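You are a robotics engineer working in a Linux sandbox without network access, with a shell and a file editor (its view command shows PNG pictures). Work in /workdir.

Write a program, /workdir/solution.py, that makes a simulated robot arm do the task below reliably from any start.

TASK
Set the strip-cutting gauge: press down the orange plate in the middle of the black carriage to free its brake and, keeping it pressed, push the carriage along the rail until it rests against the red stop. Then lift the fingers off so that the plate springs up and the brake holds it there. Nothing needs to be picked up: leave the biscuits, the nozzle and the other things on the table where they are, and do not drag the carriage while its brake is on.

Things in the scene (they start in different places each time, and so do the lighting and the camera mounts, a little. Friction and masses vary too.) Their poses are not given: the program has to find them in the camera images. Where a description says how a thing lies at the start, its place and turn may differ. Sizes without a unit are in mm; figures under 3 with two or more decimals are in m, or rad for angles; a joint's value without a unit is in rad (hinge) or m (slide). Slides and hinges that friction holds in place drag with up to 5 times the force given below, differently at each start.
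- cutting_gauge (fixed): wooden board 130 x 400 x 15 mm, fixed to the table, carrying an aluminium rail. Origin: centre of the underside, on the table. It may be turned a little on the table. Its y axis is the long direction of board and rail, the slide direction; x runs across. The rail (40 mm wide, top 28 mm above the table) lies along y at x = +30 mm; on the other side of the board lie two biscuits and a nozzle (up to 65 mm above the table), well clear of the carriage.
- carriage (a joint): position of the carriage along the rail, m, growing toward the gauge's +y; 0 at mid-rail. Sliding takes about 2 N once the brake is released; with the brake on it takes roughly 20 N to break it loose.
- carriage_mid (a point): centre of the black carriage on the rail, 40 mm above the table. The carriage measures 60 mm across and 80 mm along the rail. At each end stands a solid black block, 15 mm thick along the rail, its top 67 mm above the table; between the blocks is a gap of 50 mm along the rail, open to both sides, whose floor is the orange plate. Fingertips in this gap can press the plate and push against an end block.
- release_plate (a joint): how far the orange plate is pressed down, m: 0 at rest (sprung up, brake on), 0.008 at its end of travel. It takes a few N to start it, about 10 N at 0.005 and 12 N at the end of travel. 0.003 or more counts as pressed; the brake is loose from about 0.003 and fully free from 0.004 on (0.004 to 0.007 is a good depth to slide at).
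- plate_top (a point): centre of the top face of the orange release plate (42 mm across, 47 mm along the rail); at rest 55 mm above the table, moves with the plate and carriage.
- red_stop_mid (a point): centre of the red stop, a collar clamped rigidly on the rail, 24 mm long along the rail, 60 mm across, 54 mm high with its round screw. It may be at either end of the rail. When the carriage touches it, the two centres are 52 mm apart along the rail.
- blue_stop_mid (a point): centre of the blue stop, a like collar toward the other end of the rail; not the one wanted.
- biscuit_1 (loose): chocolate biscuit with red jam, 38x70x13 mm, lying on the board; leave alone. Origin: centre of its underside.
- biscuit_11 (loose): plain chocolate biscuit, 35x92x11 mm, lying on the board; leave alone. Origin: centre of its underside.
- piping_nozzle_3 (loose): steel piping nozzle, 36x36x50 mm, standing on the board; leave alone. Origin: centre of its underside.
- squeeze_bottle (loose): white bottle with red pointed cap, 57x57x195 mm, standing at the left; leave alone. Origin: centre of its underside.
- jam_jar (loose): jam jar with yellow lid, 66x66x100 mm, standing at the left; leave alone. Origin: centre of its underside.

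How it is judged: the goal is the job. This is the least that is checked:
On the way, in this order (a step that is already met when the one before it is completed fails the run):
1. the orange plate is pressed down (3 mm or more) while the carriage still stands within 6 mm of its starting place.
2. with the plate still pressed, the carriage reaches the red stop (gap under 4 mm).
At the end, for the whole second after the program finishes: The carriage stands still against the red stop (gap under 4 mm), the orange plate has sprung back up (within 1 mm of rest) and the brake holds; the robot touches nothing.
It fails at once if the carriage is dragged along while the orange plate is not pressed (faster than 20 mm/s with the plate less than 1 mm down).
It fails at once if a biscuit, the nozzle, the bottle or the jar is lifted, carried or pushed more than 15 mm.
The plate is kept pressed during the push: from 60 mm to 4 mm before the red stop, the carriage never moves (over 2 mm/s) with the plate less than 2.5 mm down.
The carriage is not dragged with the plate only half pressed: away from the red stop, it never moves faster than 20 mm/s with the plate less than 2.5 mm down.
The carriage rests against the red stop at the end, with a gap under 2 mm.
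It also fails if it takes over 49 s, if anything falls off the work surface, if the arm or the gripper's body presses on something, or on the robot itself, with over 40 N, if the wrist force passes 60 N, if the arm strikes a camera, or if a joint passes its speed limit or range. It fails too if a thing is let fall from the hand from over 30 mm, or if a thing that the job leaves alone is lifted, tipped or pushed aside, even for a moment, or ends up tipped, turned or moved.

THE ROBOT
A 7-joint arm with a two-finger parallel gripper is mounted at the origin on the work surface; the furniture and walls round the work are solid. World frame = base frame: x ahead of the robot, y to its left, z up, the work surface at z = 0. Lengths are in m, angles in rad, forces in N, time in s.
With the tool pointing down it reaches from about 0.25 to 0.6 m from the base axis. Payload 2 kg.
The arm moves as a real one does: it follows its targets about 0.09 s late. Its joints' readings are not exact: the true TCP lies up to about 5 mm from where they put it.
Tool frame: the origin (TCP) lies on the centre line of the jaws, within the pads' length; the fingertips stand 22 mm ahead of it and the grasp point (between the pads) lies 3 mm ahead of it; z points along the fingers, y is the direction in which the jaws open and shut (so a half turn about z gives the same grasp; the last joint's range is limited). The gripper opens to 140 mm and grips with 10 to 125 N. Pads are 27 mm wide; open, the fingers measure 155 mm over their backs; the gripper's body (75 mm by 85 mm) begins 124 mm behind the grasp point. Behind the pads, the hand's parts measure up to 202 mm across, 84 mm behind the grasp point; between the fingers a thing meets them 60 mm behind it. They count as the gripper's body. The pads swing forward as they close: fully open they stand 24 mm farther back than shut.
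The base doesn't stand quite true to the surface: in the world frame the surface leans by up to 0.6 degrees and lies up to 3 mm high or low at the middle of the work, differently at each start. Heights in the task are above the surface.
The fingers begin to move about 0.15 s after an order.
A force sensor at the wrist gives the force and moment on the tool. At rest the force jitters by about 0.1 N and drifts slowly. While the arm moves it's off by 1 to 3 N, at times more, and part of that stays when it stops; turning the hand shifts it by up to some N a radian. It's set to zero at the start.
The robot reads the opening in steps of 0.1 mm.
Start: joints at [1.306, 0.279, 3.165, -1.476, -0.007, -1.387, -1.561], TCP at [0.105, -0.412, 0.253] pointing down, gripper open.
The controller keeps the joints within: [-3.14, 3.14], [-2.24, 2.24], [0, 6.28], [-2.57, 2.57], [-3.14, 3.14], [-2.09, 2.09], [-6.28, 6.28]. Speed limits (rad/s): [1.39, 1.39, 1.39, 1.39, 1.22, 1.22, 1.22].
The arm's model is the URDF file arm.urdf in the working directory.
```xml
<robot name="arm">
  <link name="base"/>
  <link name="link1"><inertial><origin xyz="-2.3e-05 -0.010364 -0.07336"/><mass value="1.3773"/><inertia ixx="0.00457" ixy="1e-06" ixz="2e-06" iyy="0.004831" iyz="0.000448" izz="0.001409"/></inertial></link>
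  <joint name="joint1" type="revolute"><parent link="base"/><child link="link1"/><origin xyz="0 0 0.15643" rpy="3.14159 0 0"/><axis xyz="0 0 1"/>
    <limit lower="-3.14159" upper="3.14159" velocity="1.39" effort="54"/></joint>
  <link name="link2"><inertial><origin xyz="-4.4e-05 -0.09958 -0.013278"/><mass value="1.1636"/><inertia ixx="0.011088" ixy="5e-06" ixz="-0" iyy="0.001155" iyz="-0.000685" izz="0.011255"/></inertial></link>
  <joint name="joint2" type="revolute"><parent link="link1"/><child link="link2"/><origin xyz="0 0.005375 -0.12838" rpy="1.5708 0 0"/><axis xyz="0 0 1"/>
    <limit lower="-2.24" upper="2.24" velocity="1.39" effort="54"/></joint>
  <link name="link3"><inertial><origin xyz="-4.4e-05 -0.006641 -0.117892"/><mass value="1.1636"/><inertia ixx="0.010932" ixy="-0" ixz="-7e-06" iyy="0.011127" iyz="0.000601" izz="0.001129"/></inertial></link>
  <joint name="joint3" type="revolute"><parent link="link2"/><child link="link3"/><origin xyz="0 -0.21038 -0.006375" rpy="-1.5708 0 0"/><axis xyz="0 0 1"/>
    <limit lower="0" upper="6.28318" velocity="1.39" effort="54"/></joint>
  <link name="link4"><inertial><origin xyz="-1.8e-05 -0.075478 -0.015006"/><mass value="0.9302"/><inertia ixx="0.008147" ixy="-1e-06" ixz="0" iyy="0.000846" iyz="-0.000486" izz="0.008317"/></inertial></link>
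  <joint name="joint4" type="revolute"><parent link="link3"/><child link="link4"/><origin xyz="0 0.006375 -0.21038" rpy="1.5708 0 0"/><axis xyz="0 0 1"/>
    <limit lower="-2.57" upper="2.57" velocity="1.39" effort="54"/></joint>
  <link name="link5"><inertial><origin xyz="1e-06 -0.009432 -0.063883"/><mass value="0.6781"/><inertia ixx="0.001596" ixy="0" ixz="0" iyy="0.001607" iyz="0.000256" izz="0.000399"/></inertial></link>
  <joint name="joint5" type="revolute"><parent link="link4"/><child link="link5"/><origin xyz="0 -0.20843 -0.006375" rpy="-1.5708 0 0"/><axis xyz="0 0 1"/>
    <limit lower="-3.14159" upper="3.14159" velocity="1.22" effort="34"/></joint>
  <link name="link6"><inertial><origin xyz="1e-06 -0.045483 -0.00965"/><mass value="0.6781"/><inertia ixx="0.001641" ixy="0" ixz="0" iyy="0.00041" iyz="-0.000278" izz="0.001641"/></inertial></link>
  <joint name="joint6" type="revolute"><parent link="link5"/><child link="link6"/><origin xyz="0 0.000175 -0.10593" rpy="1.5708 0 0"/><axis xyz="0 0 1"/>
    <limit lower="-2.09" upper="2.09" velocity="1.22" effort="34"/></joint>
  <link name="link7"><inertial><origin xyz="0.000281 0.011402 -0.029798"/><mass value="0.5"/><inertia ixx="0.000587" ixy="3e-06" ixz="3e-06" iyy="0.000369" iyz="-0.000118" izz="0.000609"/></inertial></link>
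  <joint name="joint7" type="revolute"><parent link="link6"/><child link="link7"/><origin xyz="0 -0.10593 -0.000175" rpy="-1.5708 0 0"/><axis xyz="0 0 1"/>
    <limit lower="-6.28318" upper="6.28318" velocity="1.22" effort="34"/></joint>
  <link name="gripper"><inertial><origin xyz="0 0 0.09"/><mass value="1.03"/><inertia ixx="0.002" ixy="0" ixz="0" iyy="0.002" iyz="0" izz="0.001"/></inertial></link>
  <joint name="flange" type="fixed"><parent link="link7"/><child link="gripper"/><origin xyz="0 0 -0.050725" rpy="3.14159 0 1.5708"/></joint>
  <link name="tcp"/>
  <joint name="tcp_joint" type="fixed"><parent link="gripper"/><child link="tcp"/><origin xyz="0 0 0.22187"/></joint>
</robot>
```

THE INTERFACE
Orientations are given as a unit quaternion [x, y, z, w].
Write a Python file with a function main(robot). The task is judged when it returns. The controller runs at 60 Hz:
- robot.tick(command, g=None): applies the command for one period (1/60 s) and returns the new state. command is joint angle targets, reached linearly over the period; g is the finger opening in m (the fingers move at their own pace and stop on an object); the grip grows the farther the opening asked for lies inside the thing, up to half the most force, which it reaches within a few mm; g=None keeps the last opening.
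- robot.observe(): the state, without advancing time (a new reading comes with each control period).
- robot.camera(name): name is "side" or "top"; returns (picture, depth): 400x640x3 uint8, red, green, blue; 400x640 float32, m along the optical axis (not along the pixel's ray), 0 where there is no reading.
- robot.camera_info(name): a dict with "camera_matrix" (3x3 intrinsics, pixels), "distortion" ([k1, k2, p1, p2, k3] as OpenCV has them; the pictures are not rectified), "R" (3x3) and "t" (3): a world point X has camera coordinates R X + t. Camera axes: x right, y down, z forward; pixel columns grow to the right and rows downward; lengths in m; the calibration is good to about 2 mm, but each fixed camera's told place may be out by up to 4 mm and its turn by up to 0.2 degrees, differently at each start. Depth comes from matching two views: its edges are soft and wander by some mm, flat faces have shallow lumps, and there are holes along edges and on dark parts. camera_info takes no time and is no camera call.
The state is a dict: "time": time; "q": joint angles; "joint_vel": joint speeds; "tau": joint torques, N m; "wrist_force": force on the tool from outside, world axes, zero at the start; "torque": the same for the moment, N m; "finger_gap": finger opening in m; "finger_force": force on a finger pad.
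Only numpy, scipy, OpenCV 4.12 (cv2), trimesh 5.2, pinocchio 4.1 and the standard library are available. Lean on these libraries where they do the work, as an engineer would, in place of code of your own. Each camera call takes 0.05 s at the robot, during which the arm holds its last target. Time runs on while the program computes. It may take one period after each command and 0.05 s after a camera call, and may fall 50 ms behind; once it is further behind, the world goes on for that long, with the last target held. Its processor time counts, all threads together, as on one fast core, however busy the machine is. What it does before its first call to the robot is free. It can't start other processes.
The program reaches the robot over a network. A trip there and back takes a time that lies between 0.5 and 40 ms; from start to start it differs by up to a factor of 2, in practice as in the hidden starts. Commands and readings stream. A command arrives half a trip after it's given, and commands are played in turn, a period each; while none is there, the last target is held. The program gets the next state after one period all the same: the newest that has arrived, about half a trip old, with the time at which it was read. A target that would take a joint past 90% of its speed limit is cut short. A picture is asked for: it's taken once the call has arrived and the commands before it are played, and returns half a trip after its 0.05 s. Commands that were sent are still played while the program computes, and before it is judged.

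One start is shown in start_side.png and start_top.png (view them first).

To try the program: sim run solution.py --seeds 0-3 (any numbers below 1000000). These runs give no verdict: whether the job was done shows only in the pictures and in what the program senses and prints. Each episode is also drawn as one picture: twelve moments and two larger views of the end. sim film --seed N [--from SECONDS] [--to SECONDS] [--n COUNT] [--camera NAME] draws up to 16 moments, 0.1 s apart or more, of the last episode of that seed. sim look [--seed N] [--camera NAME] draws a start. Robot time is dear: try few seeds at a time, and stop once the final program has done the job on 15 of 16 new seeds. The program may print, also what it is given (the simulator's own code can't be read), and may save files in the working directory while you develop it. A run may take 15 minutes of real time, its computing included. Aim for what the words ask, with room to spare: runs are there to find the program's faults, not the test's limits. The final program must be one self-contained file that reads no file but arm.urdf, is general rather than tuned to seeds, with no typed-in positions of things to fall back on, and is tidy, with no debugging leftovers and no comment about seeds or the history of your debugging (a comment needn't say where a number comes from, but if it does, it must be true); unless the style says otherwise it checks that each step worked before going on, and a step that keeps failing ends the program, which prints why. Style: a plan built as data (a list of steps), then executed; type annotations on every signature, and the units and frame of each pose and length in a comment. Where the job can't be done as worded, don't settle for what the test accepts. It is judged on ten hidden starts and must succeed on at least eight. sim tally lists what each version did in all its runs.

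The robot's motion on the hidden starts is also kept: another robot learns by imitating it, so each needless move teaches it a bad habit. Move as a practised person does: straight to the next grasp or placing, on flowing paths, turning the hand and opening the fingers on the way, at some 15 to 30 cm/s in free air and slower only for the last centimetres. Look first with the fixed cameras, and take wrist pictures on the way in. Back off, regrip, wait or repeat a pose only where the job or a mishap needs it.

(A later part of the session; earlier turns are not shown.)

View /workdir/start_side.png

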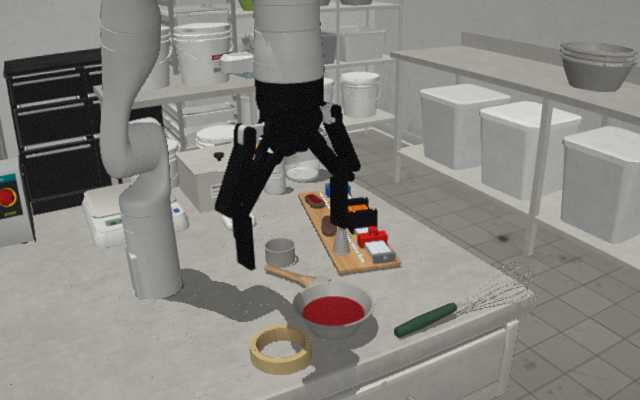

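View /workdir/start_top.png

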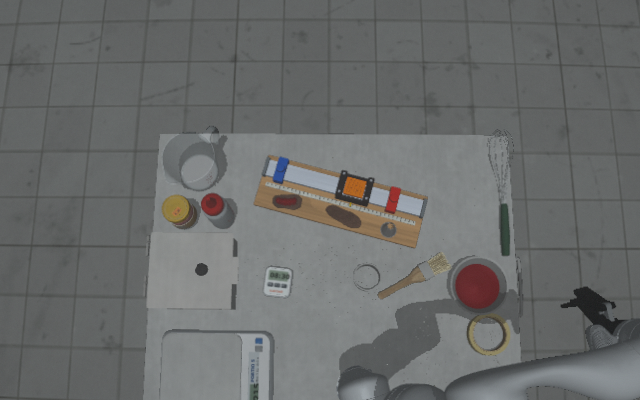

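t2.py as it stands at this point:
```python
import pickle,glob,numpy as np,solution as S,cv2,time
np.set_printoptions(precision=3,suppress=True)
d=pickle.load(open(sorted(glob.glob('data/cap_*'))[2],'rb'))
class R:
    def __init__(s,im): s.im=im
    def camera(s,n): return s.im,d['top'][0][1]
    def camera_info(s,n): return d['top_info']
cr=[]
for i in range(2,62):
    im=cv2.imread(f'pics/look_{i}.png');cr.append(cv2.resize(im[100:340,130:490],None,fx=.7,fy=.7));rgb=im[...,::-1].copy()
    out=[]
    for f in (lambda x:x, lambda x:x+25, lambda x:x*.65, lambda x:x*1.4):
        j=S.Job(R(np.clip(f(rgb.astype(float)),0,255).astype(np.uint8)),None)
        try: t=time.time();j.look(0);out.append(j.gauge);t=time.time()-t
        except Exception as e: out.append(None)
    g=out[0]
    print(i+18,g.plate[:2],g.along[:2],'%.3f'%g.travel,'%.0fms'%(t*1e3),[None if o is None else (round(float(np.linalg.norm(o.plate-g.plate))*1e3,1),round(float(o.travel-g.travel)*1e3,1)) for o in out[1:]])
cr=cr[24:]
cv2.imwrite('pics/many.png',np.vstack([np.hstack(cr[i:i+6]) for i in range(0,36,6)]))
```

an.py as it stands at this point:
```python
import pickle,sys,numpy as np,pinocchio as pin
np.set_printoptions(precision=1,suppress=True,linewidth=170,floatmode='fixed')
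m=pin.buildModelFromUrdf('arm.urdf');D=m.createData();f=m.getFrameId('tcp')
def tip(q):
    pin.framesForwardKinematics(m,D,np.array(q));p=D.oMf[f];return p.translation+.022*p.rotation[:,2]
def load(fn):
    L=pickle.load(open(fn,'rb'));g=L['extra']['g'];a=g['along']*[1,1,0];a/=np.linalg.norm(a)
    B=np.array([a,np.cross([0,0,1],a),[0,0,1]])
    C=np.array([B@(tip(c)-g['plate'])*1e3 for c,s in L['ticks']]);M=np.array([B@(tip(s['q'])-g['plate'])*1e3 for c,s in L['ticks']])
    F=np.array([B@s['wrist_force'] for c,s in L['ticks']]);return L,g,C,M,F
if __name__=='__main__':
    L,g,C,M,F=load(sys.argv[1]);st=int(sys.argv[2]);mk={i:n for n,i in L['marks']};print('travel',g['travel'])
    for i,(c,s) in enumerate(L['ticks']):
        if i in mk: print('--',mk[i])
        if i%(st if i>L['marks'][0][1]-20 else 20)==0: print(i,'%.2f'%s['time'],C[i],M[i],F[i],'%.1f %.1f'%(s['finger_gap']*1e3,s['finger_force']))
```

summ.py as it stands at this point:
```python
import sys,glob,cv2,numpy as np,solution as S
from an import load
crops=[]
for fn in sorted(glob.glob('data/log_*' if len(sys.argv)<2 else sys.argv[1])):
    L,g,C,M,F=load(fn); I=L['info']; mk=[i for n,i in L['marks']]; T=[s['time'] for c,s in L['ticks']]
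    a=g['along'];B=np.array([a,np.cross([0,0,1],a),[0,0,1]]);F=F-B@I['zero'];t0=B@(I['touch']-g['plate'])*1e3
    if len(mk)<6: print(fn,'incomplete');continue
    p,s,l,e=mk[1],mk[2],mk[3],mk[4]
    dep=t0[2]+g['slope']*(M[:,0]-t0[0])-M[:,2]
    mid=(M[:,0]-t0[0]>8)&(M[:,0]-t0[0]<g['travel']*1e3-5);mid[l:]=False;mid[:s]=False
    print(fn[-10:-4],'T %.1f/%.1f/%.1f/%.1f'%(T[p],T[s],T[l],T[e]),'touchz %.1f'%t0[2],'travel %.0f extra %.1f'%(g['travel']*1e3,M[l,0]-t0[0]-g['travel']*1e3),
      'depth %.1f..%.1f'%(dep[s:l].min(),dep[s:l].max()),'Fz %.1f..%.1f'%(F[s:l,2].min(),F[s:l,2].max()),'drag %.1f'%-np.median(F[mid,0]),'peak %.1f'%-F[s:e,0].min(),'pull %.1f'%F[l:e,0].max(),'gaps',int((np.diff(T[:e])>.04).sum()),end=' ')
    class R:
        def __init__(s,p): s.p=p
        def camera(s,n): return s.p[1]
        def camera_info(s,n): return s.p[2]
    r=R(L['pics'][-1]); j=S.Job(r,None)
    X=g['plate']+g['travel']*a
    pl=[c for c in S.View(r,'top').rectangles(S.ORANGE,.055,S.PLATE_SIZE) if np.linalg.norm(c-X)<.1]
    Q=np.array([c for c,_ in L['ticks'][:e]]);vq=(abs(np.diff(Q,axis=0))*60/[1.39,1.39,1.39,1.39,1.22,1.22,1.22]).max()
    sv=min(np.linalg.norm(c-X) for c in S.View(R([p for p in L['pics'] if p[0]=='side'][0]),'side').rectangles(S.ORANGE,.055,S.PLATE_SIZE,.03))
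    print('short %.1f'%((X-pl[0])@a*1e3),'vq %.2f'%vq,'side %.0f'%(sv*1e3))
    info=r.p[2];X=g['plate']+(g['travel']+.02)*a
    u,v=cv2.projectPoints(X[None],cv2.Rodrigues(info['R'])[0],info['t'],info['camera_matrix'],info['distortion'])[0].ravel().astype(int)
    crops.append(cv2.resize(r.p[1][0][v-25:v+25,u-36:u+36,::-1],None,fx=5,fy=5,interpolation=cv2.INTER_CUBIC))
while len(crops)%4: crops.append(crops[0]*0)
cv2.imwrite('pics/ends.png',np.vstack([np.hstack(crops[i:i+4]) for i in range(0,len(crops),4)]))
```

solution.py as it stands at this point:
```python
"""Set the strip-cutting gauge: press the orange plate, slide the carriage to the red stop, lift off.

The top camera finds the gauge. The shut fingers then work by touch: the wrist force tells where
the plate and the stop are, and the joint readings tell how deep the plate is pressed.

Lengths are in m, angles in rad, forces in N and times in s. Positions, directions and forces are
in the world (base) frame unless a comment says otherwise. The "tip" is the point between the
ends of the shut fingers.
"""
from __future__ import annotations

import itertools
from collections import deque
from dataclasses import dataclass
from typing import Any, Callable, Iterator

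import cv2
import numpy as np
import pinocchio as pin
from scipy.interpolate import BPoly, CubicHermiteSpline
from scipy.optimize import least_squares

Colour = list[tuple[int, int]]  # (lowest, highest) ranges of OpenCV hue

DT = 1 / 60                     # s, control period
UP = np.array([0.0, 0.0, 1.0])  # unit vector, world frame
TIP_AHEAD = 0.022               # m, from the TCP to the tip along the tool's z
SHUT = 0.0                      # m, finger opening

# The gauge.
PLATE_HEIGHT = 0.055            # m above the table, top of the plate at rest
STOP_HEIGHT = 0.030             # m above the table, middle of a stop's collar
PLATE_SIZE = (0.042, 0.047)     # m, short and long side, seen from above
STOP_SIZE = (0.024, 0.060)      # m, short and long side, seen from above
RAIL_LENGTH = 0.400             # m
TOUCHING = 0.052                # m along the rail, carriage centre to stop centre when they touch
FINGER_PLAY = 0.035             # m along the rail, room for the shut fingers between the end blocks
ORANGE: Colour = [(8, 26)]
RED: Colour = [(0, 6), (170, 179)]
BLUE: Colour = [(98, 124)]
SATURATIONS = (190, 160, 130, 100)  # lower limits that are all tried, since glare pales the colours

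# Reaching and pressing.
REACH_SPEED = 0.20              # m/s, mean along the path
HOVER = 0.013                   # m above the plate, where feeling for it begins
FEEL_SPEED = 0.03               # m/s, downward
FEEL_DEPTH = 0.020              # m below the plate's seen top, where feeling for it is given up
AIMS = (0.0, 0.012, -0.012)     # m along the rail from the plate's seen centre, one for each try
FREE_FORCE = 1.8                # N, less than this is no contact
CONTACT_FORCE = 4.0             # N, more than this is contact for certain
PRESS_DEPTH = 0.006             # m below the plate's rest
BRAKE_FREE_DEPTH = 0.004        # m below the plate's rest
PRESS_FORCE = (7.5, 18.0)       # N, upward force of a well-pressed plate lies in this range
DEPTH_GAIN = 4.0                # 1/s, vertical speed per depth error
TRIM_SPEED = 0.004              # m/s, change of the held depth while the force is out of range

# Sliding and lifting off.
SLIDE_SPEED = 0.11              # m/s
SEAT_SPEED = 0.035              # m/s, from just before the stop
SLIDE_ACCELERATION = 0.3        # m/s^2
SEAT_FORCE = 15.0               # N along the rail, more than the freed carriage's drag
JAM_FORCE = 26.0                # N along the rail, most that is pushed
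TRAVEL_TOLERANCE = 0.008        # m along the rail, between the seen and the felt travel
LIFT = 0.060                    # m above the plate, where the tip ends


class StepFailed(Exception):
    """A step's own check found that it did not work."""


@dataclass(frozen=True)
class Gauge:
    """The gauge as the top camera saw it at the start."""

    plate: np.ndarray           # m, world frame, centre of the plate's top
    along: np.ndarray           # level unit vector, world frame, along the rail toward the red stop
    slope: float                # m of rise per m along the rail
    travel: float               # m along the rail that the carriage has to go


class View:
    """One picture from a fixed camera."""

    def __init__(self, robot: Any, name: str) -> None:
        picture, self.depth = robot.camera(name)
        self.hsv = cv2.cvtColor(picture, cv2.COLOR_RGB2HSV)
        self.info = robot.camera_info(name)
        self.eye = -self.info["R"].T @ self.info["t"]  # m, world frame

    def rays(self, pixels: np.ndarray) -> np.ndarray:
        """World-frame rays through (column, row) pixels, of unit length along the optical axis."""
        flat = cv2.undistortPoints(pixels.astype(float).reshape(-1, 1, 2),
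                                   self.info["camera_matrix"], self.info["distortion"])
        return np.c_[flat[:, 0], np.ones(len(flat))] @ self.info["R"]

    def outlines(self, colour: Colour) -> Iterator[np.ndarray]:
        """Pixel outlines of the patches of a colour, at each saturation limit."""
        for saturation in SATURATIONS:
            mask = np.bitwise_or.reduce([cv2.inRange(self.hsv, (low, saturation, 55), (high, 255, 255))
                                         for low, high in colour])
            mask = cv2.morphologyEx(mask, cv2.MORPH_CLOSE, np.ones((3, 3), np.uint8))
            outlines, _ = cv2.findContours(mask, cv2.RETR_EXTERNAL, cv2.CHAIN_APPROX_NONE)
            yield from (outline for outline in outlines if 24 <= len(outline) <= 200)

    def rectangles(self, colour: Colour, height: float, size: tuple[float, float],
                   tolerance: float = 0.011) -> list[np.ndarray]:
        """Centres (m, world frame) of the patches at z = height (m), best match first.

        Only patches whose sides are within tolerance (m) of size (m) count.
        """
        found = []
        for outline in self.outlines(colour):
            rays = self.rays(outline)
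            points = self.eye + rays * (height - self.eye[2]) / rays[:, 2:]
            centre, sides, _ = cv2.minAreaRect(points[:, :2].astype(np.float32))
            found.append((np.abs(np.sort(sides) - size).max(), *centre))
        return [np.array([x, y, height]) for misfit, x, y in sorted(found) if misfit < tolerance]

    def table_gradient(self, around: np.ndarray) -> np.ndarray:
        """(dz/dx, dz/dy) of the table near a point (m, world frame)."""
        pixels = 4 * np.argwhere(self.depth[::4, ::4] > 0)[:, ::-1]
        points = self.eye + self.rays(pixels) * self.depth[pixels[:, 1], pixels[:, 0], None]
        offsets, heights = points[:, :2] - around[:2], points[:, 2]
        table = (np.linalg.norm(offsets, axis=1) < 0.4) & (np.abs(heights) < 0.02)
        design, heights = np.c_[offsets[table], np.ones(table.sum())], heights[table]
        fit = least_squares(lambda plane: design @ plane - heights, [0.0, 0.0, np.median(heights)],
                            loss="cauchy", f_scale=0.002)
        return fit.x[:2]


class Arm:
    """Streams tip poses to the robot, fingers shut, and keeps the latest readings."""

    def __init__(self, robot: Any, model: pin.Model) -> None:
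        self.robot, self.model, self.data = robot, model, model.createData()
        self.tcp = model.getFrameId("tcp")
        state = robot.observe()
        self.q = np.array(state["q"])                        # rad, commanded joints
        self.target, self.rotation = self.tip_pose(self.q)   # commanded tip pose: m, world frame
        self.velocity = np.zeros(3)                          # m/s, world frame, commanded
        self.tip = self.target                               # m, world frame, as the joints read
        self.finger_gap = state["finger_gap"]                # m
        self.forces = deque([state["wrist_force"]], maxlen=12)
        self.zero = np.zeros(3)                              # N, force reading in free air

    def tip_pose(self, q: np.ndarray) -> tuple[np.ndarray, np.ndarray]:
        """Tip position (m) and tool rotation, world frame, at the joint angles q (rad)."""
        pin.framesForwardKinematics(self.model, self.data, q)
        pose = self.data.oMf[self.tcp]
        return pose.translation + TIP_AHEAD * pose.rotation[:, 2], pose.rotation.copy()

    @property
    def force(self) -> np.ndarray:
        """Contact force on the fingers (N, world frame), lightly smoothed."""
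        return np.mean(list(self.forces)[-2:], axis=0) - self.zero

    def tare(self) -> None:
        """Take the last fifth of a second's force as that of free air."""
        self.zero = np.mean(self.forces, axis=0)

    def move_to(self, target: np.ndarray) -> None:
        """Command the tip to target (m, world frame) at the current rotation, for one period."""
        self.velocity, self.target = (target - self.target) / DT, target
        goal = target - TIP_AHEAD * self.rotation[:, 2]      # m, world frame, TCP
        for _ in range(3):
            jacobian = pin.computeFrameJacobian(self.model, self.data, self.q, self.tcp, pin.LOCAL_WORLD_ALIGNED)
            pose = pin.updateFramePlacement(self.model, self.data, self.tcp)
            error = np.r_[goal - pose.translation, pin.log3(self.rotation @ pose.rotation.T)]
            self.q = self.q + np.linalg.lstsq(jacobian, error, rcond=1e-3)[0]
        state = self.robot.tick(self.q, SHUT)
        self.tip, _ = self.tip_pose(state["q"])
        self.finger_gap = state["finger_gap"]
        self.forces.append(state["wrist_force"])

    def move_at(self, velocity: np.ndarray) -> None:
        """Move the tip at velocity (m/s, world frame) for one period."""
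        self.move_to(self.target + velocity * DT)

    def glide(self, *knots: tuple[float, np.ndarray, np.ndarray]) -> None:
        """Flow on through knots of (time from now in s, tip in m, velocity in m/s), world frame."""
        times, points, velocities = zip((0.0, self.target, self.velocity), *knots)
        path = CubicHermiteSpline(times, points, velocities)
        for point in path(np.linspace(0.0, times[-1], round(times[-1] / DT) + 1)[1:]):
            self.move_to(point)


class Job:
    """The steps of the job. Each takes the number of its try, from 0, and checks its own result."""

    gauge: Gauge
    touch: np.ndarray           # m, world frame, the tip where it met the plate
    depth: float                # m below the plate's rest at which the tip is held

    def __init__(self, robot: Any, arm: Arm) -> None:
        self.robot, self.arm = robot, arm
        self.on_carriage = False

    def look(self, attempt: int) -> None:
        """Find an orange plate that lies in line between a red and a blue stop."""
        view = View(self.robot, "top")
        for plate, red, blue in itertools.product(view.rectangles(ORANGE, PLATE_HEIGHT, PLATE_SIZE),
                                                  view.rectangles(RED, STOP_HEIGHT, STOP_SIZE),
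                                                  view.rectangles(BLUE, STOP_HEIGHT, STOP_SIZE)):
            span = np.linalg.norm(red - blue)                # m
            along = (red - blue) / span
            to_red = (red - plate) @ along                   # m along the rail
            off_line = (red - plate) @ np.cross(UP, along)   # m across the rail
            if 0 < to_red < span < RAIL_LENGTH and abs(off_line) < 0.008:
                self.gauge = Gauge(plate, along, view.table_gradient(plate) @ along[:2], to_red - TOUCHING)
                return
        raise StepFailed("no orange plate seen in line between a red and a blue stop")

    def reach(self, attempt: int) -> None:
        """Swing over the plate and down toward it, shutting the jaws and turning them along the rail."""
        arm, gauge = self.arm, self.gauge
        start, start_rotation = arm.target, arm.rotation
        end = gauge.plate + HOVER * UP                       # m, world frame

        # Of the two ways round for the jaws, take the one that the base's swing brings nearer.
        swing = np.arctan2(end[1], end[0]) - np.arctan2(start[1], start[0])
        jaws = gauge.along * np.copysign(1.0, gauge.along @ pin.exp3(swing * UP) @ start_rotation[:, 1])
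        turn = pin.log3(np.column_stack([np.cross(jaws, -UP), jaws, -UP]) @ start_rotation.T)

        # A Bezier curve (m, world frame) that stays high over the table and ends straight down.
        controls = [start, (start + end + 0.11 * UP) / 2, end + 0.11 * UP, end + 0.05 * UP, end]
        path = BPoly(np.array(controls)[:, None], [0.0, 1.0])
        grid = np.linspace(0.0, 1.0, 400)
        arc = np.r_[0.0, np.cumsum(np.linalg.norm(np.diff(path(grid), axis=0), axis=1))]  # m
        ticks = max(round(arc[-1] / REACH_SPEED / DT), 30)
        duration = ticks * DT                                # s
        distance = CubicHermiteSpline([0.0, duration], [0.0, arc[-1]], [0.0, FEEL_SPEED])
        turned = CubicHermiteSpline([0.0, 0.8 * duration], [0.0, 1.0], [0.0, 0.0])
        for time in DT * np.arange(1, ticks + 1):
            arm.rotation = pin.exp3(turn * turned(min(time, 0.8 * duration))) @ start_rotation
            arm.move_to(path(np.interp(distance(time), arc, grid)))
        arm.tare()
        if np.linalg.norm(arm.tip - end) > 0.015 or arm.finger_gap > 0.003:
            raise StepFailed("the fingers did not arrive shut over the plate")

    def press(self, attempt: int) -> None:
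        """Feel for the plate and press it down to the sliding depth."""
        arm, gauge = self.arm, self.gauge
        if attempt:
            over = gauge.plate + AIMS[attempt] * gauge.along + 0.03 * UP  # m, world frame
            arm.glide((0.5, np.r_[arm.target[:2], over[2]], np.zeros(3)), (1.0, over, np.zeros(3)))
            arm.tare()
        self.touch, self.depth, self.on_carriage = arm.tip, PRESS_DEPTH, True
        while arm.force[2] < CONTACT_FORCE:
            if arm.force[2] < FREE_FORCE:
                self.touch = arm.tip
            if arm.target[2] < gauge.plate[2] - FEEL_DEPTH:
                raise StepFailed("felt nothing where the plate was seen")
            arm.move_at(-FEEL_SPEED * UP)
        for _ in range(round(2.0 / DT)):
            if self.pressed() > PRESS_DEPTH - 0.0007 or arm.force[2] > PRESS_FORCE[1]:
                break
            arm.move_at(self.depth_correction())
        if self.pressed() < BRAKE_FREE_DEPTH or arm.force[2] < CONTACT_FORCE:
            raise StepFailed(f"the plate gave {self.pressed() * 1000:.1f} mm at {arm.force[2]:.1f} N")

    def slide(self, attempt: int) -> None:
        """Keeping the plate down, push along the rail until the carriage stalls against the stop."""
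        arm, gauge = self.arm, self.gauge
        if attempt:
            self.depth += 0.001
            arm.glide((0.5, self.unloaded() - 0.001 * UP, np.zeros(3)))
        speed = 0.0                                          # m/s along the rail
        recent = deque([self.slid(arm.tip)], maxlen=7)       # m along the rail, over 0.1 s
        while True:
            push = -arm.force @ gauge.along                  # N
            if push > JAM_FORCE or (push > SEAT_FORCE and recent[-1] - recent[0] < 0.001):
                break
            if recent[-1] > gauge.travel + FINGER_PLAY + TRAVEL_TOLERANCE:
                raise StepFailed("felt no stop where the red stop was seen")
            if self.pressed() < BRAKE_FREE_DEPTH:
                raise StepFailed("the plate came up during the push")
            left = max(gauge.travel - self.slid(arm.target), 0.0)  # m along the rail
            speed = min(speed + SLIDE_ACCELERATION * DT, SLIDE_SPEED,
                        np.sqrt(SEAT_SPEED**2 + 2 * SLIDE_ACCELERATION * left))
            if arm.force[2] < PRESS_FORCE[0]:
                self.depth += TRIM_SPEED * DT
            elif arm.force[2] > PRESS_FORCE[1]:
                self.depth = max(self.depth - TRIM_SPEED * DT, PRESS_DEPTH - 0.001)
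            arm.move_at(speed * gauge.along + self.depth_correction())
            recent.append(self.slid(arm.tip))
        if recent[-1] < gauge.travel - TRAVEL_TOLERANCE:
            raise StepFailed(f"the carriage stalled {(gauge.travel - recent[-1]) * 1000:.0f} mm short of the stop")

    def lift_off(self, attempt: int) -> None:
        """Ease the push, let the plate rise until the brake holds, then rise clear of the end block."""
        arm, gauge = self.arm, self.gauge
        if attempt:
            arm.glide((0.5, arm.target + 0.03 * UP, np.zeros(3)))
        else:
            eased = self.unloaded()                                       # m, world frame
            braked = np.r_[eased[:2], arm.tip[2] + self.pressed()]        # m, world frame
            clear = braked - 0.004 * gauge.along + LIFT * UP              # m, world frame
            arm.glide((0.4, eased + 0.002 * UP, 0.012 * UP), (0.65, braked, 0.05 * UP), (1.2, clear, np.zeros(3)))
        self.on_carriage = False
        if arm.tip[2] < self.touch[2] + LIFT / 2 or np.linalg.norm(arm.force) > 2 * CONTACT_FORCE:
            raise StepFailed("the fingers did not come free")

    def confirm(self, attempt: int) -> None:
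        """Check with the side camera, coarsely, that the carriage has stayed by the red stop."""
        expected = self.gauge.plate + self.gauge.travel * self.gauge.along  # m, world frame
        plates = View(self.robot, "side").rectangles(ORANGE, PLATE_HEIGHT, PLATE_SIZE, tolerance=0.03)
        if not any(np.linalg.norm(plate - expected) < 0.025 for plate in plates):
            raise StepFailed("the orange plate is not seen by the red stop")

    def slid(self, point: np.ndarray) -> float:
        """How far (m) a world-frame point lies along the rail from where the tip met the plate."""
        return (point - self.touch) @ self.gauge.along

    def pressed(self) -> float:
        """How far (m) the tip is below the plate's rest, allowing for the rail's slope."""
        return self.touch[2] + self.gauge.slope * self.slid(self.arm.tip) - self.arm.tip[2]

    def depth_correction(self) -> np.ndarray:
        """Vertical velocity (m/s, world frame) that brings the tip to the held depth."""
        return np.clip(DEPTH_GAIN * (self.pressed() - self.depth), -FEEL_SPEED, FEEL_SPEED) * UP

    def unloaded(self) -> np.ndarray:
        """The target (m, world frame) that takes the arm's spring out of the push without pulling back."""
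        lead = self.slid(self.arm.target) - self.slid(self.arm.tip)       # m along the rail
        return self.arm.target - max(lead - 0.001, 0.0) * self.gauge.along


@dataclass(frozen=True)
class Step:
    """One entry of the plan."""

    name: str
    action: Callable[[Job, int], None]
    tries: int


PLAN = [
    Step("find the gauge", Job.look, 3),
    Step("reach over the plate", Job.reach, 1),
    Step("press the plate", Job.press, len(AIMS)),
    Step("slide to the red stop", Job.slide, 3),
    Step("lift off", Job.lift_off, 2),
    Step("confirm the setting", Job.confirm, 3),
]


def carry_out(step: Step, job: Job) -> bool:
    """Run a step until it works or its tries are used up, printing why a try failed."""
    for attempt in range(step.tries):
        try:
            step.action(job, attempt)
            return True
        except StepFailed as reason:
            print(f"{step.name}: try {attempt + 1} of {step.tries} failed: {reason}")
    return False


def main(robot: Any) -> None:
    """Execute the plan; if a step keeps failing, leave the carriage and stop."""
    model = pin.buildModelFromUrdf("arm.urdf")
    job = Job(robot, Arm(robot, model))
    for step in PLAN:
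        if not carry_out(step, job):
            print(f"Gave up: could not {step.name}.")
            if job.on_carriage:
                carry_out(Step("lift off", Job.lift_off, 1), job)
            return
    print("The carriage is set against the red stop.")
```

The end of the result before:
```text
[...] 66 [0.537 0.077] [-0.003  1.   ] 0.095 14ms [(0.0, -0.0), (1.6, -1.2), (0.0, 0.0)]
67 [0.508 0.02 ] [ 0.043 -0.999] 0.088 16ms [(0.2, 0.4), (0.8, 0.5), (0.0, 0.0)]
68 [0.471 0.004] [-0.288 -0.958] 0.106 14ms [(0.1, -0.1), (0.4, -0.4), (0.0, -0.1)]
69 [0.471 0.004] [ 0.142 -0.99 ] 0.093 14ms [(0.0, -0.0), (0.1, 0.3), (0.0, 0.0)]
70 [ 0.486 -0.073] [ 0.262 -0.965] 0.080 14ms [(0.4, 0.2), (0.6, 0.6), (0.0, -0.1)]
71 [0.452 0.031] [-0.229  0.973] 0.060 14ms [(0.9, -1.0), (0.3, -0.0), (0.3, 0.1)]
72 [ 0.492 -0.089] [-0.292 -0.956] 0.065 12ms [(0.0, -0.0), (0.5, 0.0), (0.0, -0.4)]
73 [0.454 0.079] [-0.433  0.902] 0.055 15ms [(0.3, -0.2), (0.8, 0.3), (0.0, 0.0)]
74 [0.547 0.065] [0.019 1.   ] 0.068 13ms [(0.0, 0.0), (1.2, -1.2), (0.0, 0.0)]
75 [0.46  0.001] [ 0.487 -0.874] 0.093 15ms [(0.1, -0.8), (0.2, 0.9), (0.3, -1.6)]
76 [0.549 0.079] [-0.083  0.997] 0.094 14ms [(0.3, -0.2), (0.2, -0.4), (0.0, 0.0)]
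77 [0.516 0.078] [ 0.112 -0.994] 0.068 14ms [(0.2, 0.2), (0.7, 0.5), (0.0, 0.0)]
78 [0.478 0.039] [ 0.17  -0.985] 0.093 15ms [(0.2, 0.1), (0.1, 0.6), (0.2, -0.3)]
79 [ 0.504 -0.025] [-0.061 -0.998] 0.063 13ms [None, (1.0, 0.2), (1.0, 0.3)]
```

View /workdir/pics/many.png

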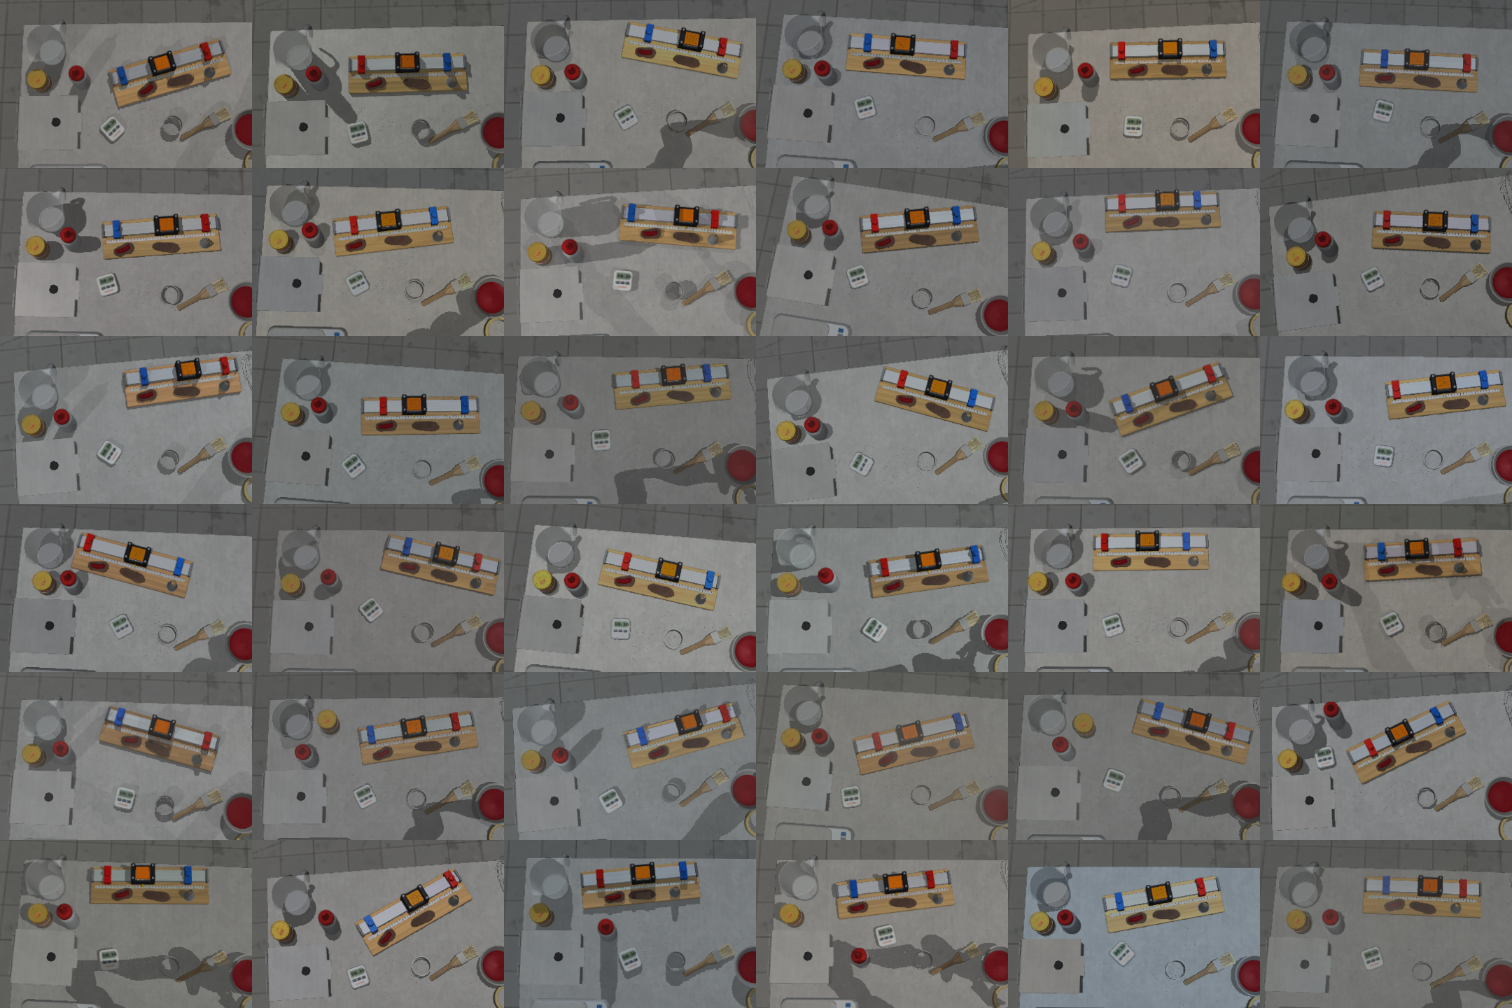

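```bash
cd /workdir; sed -i 's/SATURATIONS = (190, 160, 130, 100)/SATURATIONS = (190, 160, 130, 100, 75)/' solution.py; python3 t2.py | grep -c None; python3 t2.py | tail -1
mv data/log_* old/; cat solution.py tail.py > dev.py; sim run dev.py --seeds 62,73,51,79; python3 summ.py
cat > clr.py <<'E'
import glob,numpy as np,solution as S
from an import *
class R:
    def __init__(s,p): s.p=p
    def camera(s,n): return s.p[1]
    def camera_info(s,n): return s.p[2]
for fn in sorted(glob.glob('data/log_*')):
    L,g,C,M,F=load(fn);v=S.View(R(L['pics'][0]),'top');px=np.argwhere(v.depth>0)[:,::-1];P=v.eye+v.rays(px)*v.depth[px[:,1],px[:,0],None]
    P=P[(P[:,2]>.085)&(P[:,2]<.25)&(P[:,0]>.15)&(P[:,1]>-.1)&(P[:,1]<.5)]
    best=1
    for c,s in L['ticks'][60:L['marks'][-1][1]:4]:
        pin.framesForwardKinematics(m,D,s['q']);T=D.oMf[f];Q=(P-T.translation)@T.rotation
        for h,cz in(((.014,.01,.045),-.02),((.043,.07,.08),-.125)):
            best=min(best,np.linalg.norm(np.maximum(abs(Q-[0,0,cz])-h,0),axis=1).min())
    print(fn[-10:-4],'clearance mm %.0f'%(best*1e3))
E
python3 clr.py
```

```text
0
79 [ 0.504 -0.025] [-0.06  -0.998] 0.063 14ms [(0.9, 0.1), (1.0, 0.2), (1.0, 0.3)]
seed 62: ran (11.32 s)
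  peaks (forces smoothed over 0.04 s; joint_speed as a share of its limit): {'wrist_N': 25.06, 'joint_speed': 0.9}
  printed:
    The carriage is set against the red stop.
    /workdir/data/log_1799214351548.pkl
seed 73: ran (10.39 s)
  peaks (forces smoothed over 0.04 s; joint_speed as a share of its limit): {'wrist_N': 19.75, 'joint_speed': 0.9}
  printed:
    The carriage is set against the red stop.
    /workdir/data/log_1799214349377.pkl
seed 51: ran (10.59 s)
  peaks (forces smoothed over 0.04 s; joint_speed as a share of its limit): {'wrist_N': 23.34, 'joint_speed': 0.9}
  printed:
    The carriage is set against the red stop.
    /workdir/data/log_1799214350093.pkl
seed 79: ran (10.52 s)
  peaks (forces smoothed over 0.04 s; joint_speed as a share of its limit): {'wrist_N': 20.62, 'joint_speed': 0.55}
  printed:
    The carriage is set against the red stop.
    /workdir/data/log_1799214348939.pkl
seed 51 drawn, picture: /workdir/pics/film_17_51.png
seed 62 drawn, picture: /workdir/pics/film_17_62.png
seed 73 drawn, picture: /workdir/pics/film_17_73.png
seed 79 drawn, picture: /workdir/pics/film_17_79.png
4 run
348939 T 3.2/4.2/6.0/7.3 touchz 1.2 travel 63 extra 19.0 depth 5.4..6.2 Fz 9.2..11.4 drag 7.3 peak 17.8 pull 0.1 gaps 0 short 2.6 vq 0.39 side 6
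349377 T 3.3/4.2/5.9/7.2 touchz 3.7 travel 56 extra 21.4 depth 5.4..6.1 Fz 8.8..11.2 drag 6.9 peak 18.2 pull 0.6 gaps 0 short 0.1 vq 0.43 side 13
350093 T 3.4/4.4/6.1/7.4 touchz 0.2 travel 64 extra 18.0 depth 5.4..6.0 Fz 8.3..15.5 drag 7.5 peak 18.0 pull 0.1 gaps 0 short -0.1 vq 0.44 side 10
351548 T 3.5/4.5/6.8/8.1 touchz 3.2 travel 118 extra 23.4 depth 5.4..6.5 Fz 8.6..15.0 drag 5.8 peak 19.1 pull 1.1 gaps 0 short -0.5 vq 0.44 side 5
348939 clearance mm 238
349377 clearance mm 65
350093 clearance mm 74
351548 clearance mm 43
```

View /workdir/pics/ends.png

View /workdir/pics/film_17_62.png

```bash
cd /workdir; python3 an.py data/log_1799214348939.pkl 3 | sed -n '/-- slide/,/-- confirm/p'; python3 - <<'E'
import pickle,solution as S,numpy as np
np.set_printoptions(precision=4,suppress=True)
L=pickle.load(open('data/log_1799214348939.pkl','rb'))
class R:
    def __init__(s,p): s.p=p
    def camera(s,n): return s.p[1]
    def camera_info(s,n): return s.p[2]
print(L['extra'])
for p in (L['pics'][0],L['pics'][-1]):
    v=S.View(R(p),'top');print(v.rectangles(S.ORANGE,.055,S.PLATE_SIZE),v.rectangles(S.RED,.03,S.STOP_SIZE))
E
```

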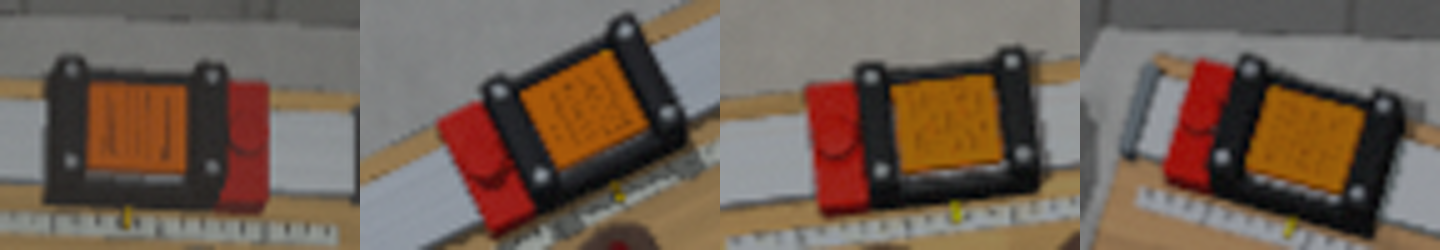

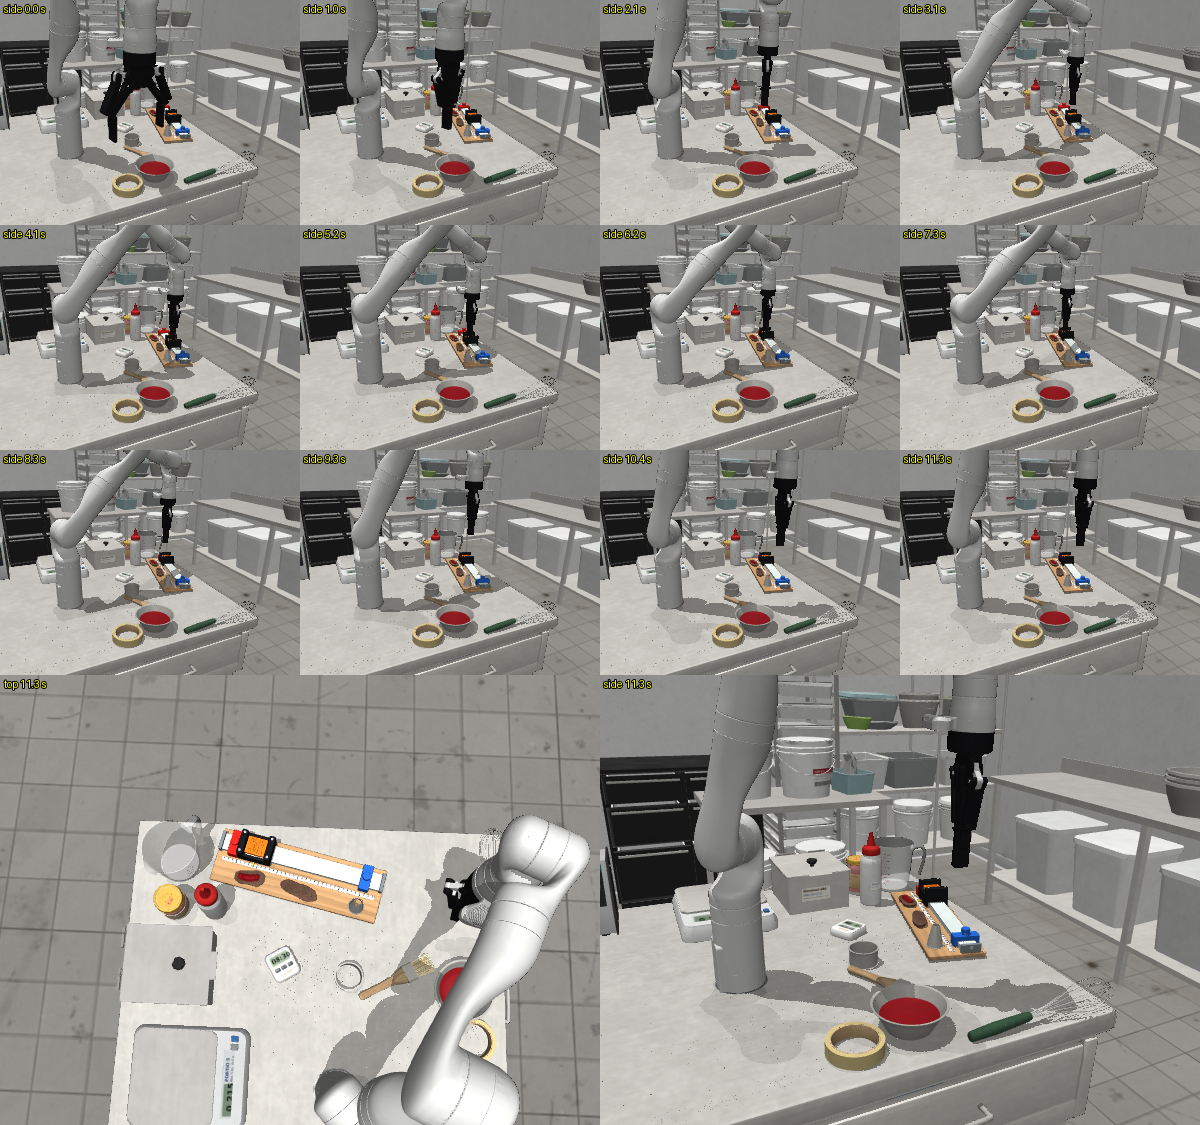

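```text
-- slide to the red stop
249 4.22 [ 0.1  0.0 -7.4] [-0.0  0.3 -4.2] [-1.4 -6.2  9.8] 0.0 4.9
252 4.28 [ 0.8 -0.0 -7.5] [ 0.0  0.3 -4.3] [-1.5 -6.4  9.9] 0.0 4.9
255 4.33 [ 2.3  0.0 -7.6] [ 0.2  0.3 -4.4] [-2.3 -6.5 10.0] 0.0 5.0
258 4.38 [ 4.6  0.0 -7.7] [ 0.4  0.3 -4.5] [-4.0 -6.3 10.2] -0.0 5.0
261 4.42 [ 7.6  0.0 -7.7] [ 0.7  0.3 -4.5] [-6.4 -6.7 10.4] -0.0 5.1
264 4.47 [11.3  0.0 -7.8] [ 1.1  0.3 -4.5] [-8.5 -7.1 10.5] -0.0 5.1
267 4.53 [15.8  0.0 -7.8] [ 2.4  0.3 -4.6] [-8.6 -7.1 10.6] -0.0 5.1
270 4.58 [21.1  0.0 -7.9] [ 5.3  0.3 -4.6] [-8.8 -6.9 10.3] -0.0 5.1
273 4.62 [26.6  0.0 -7.9] [ 9.4  0.3 -4.7] [-9.2 -7.1 10.6] -0.0 5.2
276 4.67 [32.1  0.0 -7.9] [14.4  0.4 -4.7] [-9.9 -6.9  9.9] -0.0 5.2
279 4.72 [37.6  0.0 -7.9] [19.9  0.4 -4.7] [-9.5 -7.0 10.9] -0.0 5.3
282 4.78 [43.1  0.0 -7.9] [25.6  0.4 -4.8] [-9.0 -7.2 10.1] -0.0 5.3
285 4.83 [48.5  0.0 -7.8] [31.3  0.4 -4.7] [-8.4 -7.4 10.7] -0.0 5.3
288 4.88 [53.3  0.0 -7.8] [36.9  0.5 -4.7] [-8.1 -6.9 10.2] -0.0 5.3
291 4.92 [57.2  0.0 -7.7] [42.3  0.5 -4.7] [-8.5 -6.6 10.8] -0.0 5.3
294 4.97 [60.4  0.0 -7.7] [47.1  0.5 -4.7] [-7.8 -6.7 10.6] -0.0 5.3
297 5.03 [62.9  0.0 -7.7] [51.3  0.5 -4.6] [-7.9 -6.7 11.1] -0.0 5.3
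300 5.08 [64.6  0.0 -7.6] [54.6  0.6 -4.6] [-8.1 -6.5 10.8] -0.0 5.2
303 5.12 [66.4  0.0 -7.6] [57.2  0.6 -4.6] [-8.2 -6.4 10.5] -0.0 5.2
306 5.17 [68.1  0.0 -7.6] [59.1  0.6 -4.5] [-7.6 -6.6 10.6] -0.0 5.2
309 5.22 [69.9  0.0 -7.5] [60.8  0.6 -4.5] [-8.0 -6.7 10.2] -0.0 5.2
312 5.28 [71.6  0.0 -7.5] [62.4  0.6 -4.5] [-8.3 -6.9 10.2] -0.0 5.1
315 5.33 [73.4  0.0 -7.5] [63.1  0.8 -4.4] [-10.7  -6.0  10.3] -0.0 5.1
318 5.38 [75.1  0.0 -7.5] [63.9  1.0 -4.4] [-10.7  -5.3   9.9] -0.0 5.0
321 5.42 [76.9  0.0 -7.5] [65.1  1.4 -4.3] [-10.4  -4.8   9.6] -0.0 4.9
324 5.47 [78.6  0.0 -7.5] [66.7  1.8 -4.2] [-10.6  -4.7   9.8] -0.0 4.9
327 5.53 [80.4  0.0 -7.5] [68.4  2.1 -4.1] [-10.4  -4.4  10.0] -0.0 4.8
330 5.58 [82.1  0.0 -7.6] [70.1  2.4 -4.1] [-10.4  -3.7   9.6] -0.0 4.7
333 5.62 [83.9  0.0 -7.6] [71.9  2.7 -4.0] [-9.9 -3.3  9.6] -0.0 4.7
336 5.67 [85.6  0.0 -7.7] [73.7  2.9 -4.0] [-10.2  -3.6   9.4] -0.0 4.7
339 5.72 [87.4  0.0 -7.8] [75.4  3.0 -4.0] [-10.3  -3.0   9.2] -0.0 4.7
342 5.78 [89.1  0.0 -7.8] [77.2  3.2 -4.0] [-10.5  -2.9   8.9] -0.0 4.7
345 5.83 [90.9  0.0 -7.9] [78.9  3.3 -4.0] [-10.9  -2.9   9.3] -0.0 4.7
348 5.88 [92.6  0.0 -7.9] [80.6  3.4 -4.1] [-10.5  -2.9   9.4] -0.0 4.7
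351 5.92 [94.4  0.0 -7.9] [81.9  3.4 -4.1] [-15.1  -3.3  10.7] -0.0 7.4
354 5.97 [96.1  0.0 -8.0] [82.0  3.4 -4.1] [-15.3  -3.9  10.6] -0.0 7.9
357 6.03 [97.9  0.0 -8.0] [82.1  3.4 -4.1] [-17.0  -4.0  11.1] -0.1 9.0
-- lift off
360 6.08 [98.6  0.0 -8.0] [82.3  3.4 -4.1] [-18.5  -4.3  11.5] -0.1 10.2
363 6.12 [97.6  0.0 -8.0] [82.3  3.4 -4.1] [-18.7  -4.4  11.7] -0.1 10.8
366 6.17 [95.3  0.0 -7.8] [82.0  3.4 -4.1] [-17.2  -4.2  11.3] -0.1 10.1
369 6.22 [92.3  0.0 -7.6] [81.8  3.4 -4.1] [-14.3  -3.7   9.9] -0.1 8.6
372 6.28 [89.0  0.0 -7.4] [81.5  3.4 -4.1] [-10.7  -2.8   8.7] -0.1 6.7
375 6.33 [86.1  0.0 -7.0] [81.2  3.4 -4.0] [-7.7 -2.3  8.5] -0.0 4.8
378 6.38 [84.0  0.0 -6.6] [80.9  3.4 -3.7] [-5.0 -2.4  8.7] -0.0 4.4
381 6.42 [83.1  0.0 -6.0] [80.6  3.4 -3.2] [-3.5 -1.7  8.1] -0.0 4.2
384 6.47 [83.1  0.0 -5.2] [80.6  3.4 -2.6] [-3.5 -2.0  8.0] -0.0 4.2
387 6.53 [83.1  0.0 -4.0] [80.6  3.4 -2.0] [-3.9 -2.4  7.9] -0.0 4.0
390 6.58 [83.1  0.0 -2.5] [80.6  3.4 -1.2] [-4.0 -1.6  6.3] -0.0 3.3
393 6.62 [83.1  0.0 -0.6] [80.6  3.4 -0.2] [-4.1 -1.3  4.8] -0.0 2.5
396 6.67 [83.1  0.0  1.8] [80.7  3.3  1.0] [-3.5 -0.4  2.7] -0.0 1.4
399 6.72 [83.0  0.0  5.2] [81.1  2.4  2.1] [-4.1 -0.7 -2.4] -0.0 1.4
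402 6.78 [82.8  0.0 10.3] [81.0  1.4  3.6] [-3.2 -1.5 -2.3] -0.0 0.9
405 6.83 [82.4  0.0 16.7] [80.9  0.4  6.5] [-2.6 -2.0 -2.7] -0.0 0.8
408 6.88 [81.9  0.0 23.8] [80.9 -0.3 11.1] [-2.6 -2.3 -2.1] -0.0 0.5
411 6.92 [81.4  0.0 31.4] [81.1 -0.5 17.2] [-1.4 -2.2 -0.4] -0.0 0.0
414 6.97 [80.9  0.0 38.9] [81.2 -0.5 24.4] [-2.2 -2.2 -0.1] -0.0 0.0
417 7.03 [80.3  0.0 46.0] [81.0 -0.3 32.1] [-1.9 -2.9  1.1] -0.0 0.0
420 7.08 [79.9  0.0 52.3] [80.6 -0.1 39.7] [-2.2 -1.7  0.3] -0.0 0.0
423 7.12 [79.5  0.0 57.3] [80.2  0.0 46.8] [-1.7 -2.1  1.4] -0.0 0.0
426 7.17 [79.2  0.0 60.6] [79.8  0.2 53.0] [-1.2 -1.7  0.6] -0.0 0.0
429 7.22 [79.1  0.0 61.8] [79.4  0.4 57.9] [-1.1 -2.7  1.4] -0.0 0.0
-- end
432 7.34 [79.1  0.0 63.7] [79.1  0.7 62.6] [-1.5 -2.3  0.1] -0.0 0.0
435 7.39 [79.1  0.0 68.3] [79.1  0.4 63.1] [-1.5 -2.5 -1.1] -0.0 0.0
438 7.44 [79.1  0.0 75.0] [79.1 -0.1 65.1] [-1.2 -2.9 -1.1] -0.0 0.0
441 7.49 [79.1  0.0 83.2] [79.0 -0.5 69.4] [-1.3 -3.4 -1.5] -0.0 0.0
444 7.54 [79.1  0.0 92.5] [79.0 -0.7 75.9] [-1.4 -2.8 -0.9] -0.0 0.0
447 7.59 [ 79.1   0.0 102.4] [79.0 -0.6 84.1] [-1.1 -2.4 -0.7] -0.0 0.0
450 7.64 [ 79.1   0.0 112.2] [79.1 -0.5 93.5] [-1.5 -2.9 -0.1] -0.0 0.0
453 7.69 [ 79.1   0.0 121.4] [ 79.1  -0.3 103.4] [-1.4 -1.9  0.6] -0.0 0.0
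456 7.74 [ 79.1   0.0 129.5] [ 79.1  -0.1 113.2] [-2.2 -1.7 -0.0] -0.0 0.0
459 7.79 [ 79.1   0.0 135.9] [ 79.1   0.1 122.5] [-1.4 -2.1  0.1] -0.0 0.0
462 7.84 [ 79.1   0.0 140.2] [ 79.2   0.3 130.5] [-1.4 -1.6  1.1] -0.0 0.0
465 7.89 [ 79.1   0.0 141.8] [ 79.2   0.4 136.8] [-0.9 -2.2  1.3] -0.0 0.0
468 7.94 [ 80.1  -0.8 142.6] [ 79.2   0.6 140.9] [-0.9 -2.4  1.5] -0.0 0.0
471 7.99 [ 82.8  -3.3 143.9] [ 79.5   0.4 142.8] [-2.0 -1.6  0.4] -0.0 0.0
474 8.04 [ 87.2  -7.2 145.7] [ 80.5  -1.0 143.7] [-2.6 -1.7 -0.1] -0.0 0.0
477 8.09 [ 93.1 -12.4 147.9] [ 83.1  -3.8 144.8] [-2.3 -2.0 -0.7] -0.0 0.0
480 8.14 [100.3 -18.8 150.5] [ 87.4  -7.9 146.3] [-3.0 -1.5 -0.6] -0.0 0.0
483 8.19 [108.6 -26.2 153.4] [ 93.3 -13.3 148.3] [-2.8 -1.8 -0.7] -0.0 0.0
486 8.24 [117.9 -34.4 156.6] [100.7 -19.8 150.8] [-2.4 -1.7 -0.1] -0.0 0.0
489 8.29 [128.0 -43.4 160.1] [109.2 -27.4 153.7] [-2.9 -1.9  0.7] -0.0 0.0
492 8.34 [138.7 -53.0 163.6] [118.7 -35.7 157.0] [-1.9 -2.8  0.2] -0.0 0.0
495 8.39 [150.0 -63.0 167.4] [129.1 -44.9 160.4] [-2.0 -2.1 -0.2] -0.0 0.0
498 8.44 [161.6 -73.3 171.2] [140.1 -54.5 164.1] [-1.9 -2.1 -1.6] -0.0 0.0
501 8.49 [173.3 -83.8 175.0] [151.5 -64.5 167.9] [-2.8 -2.8 -1.1] -0.0 0.0
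504 8.54 [185.1 -94.2 178.8] [163.3 -74.9 171.7] [-2.0 -1.6 -0.7] -0.0 0.0
507 8.59 [ 196.7 -104.5  182.5] [175.2 -85.4 175.5] [-2.0 -2.2  0.2] -0.0 0.0
510 8.64 [ 207.9 -114.5  186.1] [187.0 -95.8 179.4] [-2.5 -2.4 -0.0] -0.0 0.0
513 8.69 [ 218.7 -124.1  189.6] [ 198.6 -106.1  183.1] [-2.9 -2.5  0.2] -0.0 0.0
516 8.74 [ 228.8 -133.1  192.8] [ 209.9 -116.1  186.7] [-2.6 -3.0  0.2] -0.0 0.0
519 8.79 [ 238.1 -141.3  195.7] [ 220.6 -125.5  190.2] [-1.2 -3.3 -0.3] -0.0 0.0
522 8.84 [ 246.4 -148.7  198.3] [ 230.7 -134.5  193.4] [-1.6 -2.5  0.5] -0.0 0.0
525 8.89 [ 253.6 -155.1  200.6] [ 239.9 -142.7  196.3] [-1.5 -3.5  0.2] -0.0 0.0
528 8.94 [ 259.4 -160.3  202.5] [ 248.1 -150.0  198.8] [-1.3 -3.4 -0.1] 0.0 0.0
531 8.99 [ 263.8 -164.2  203.8] [ 255.1 -156.2  201.0] [-0.6 -3.4  0.0] 0.0 0.0
534 9.04 [ 266.6 -166.7  204.7] [ 260.8 -161.3  202.8] [-0.8 -3.3  0.6] 0.0 0.0
537 9.09 [ 267.5 -167.5  205.0] [ 265.0 -165.0  204.1] [-0.8 -2.9  0.7] 0.0 0.0
{'g': {'plate': array([ 0.532 , -0.0353,  0.055 ]), 'along': array([-0.0169, -0.9999,  0.    ]), 'slope': np.float64(0.006507167217904285), 'travel': np.float64(0.06318688499242026)}}
[array([ 0.532 , -0.0353,  0.055 ]), array([ 0.5321, -0.0354,  0.055 ]), array([ 0.532 , -0.0356,  0.055 ]), array([ 0.5321, -0.0356,  0.055 ]), array([ 0.5323, -0.0344,  0.055 ])] [array([ 0.5327, -0.1506,  0.03  ]), array([ 0.5311, -0.1505,  0.03  ]), array([ 0.5314, -0.1494,  0.03  ]), array([ 0.5314, -0.1494,  0.03  ])]
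[array([ 0.5315, -0.0959,  0.055 ]), array([ 0.5313, -0.096 ,  0.055 ]), array([ 0.5314, -0.096 ,  0.055 ]), array([ 0.531 , -0.0948,  0.055 ]), array([ 0.5318, -0.096 ,  0.055 ])] [array([ 0.5326, -0.1506,  0.03  ]), array([ 0.5305, -0.1515,  0.03  ]), array([ 0.5314, -0.1514,  0.03  ]), array([ 0.5315, -0.1513,  0.03  ])]
```

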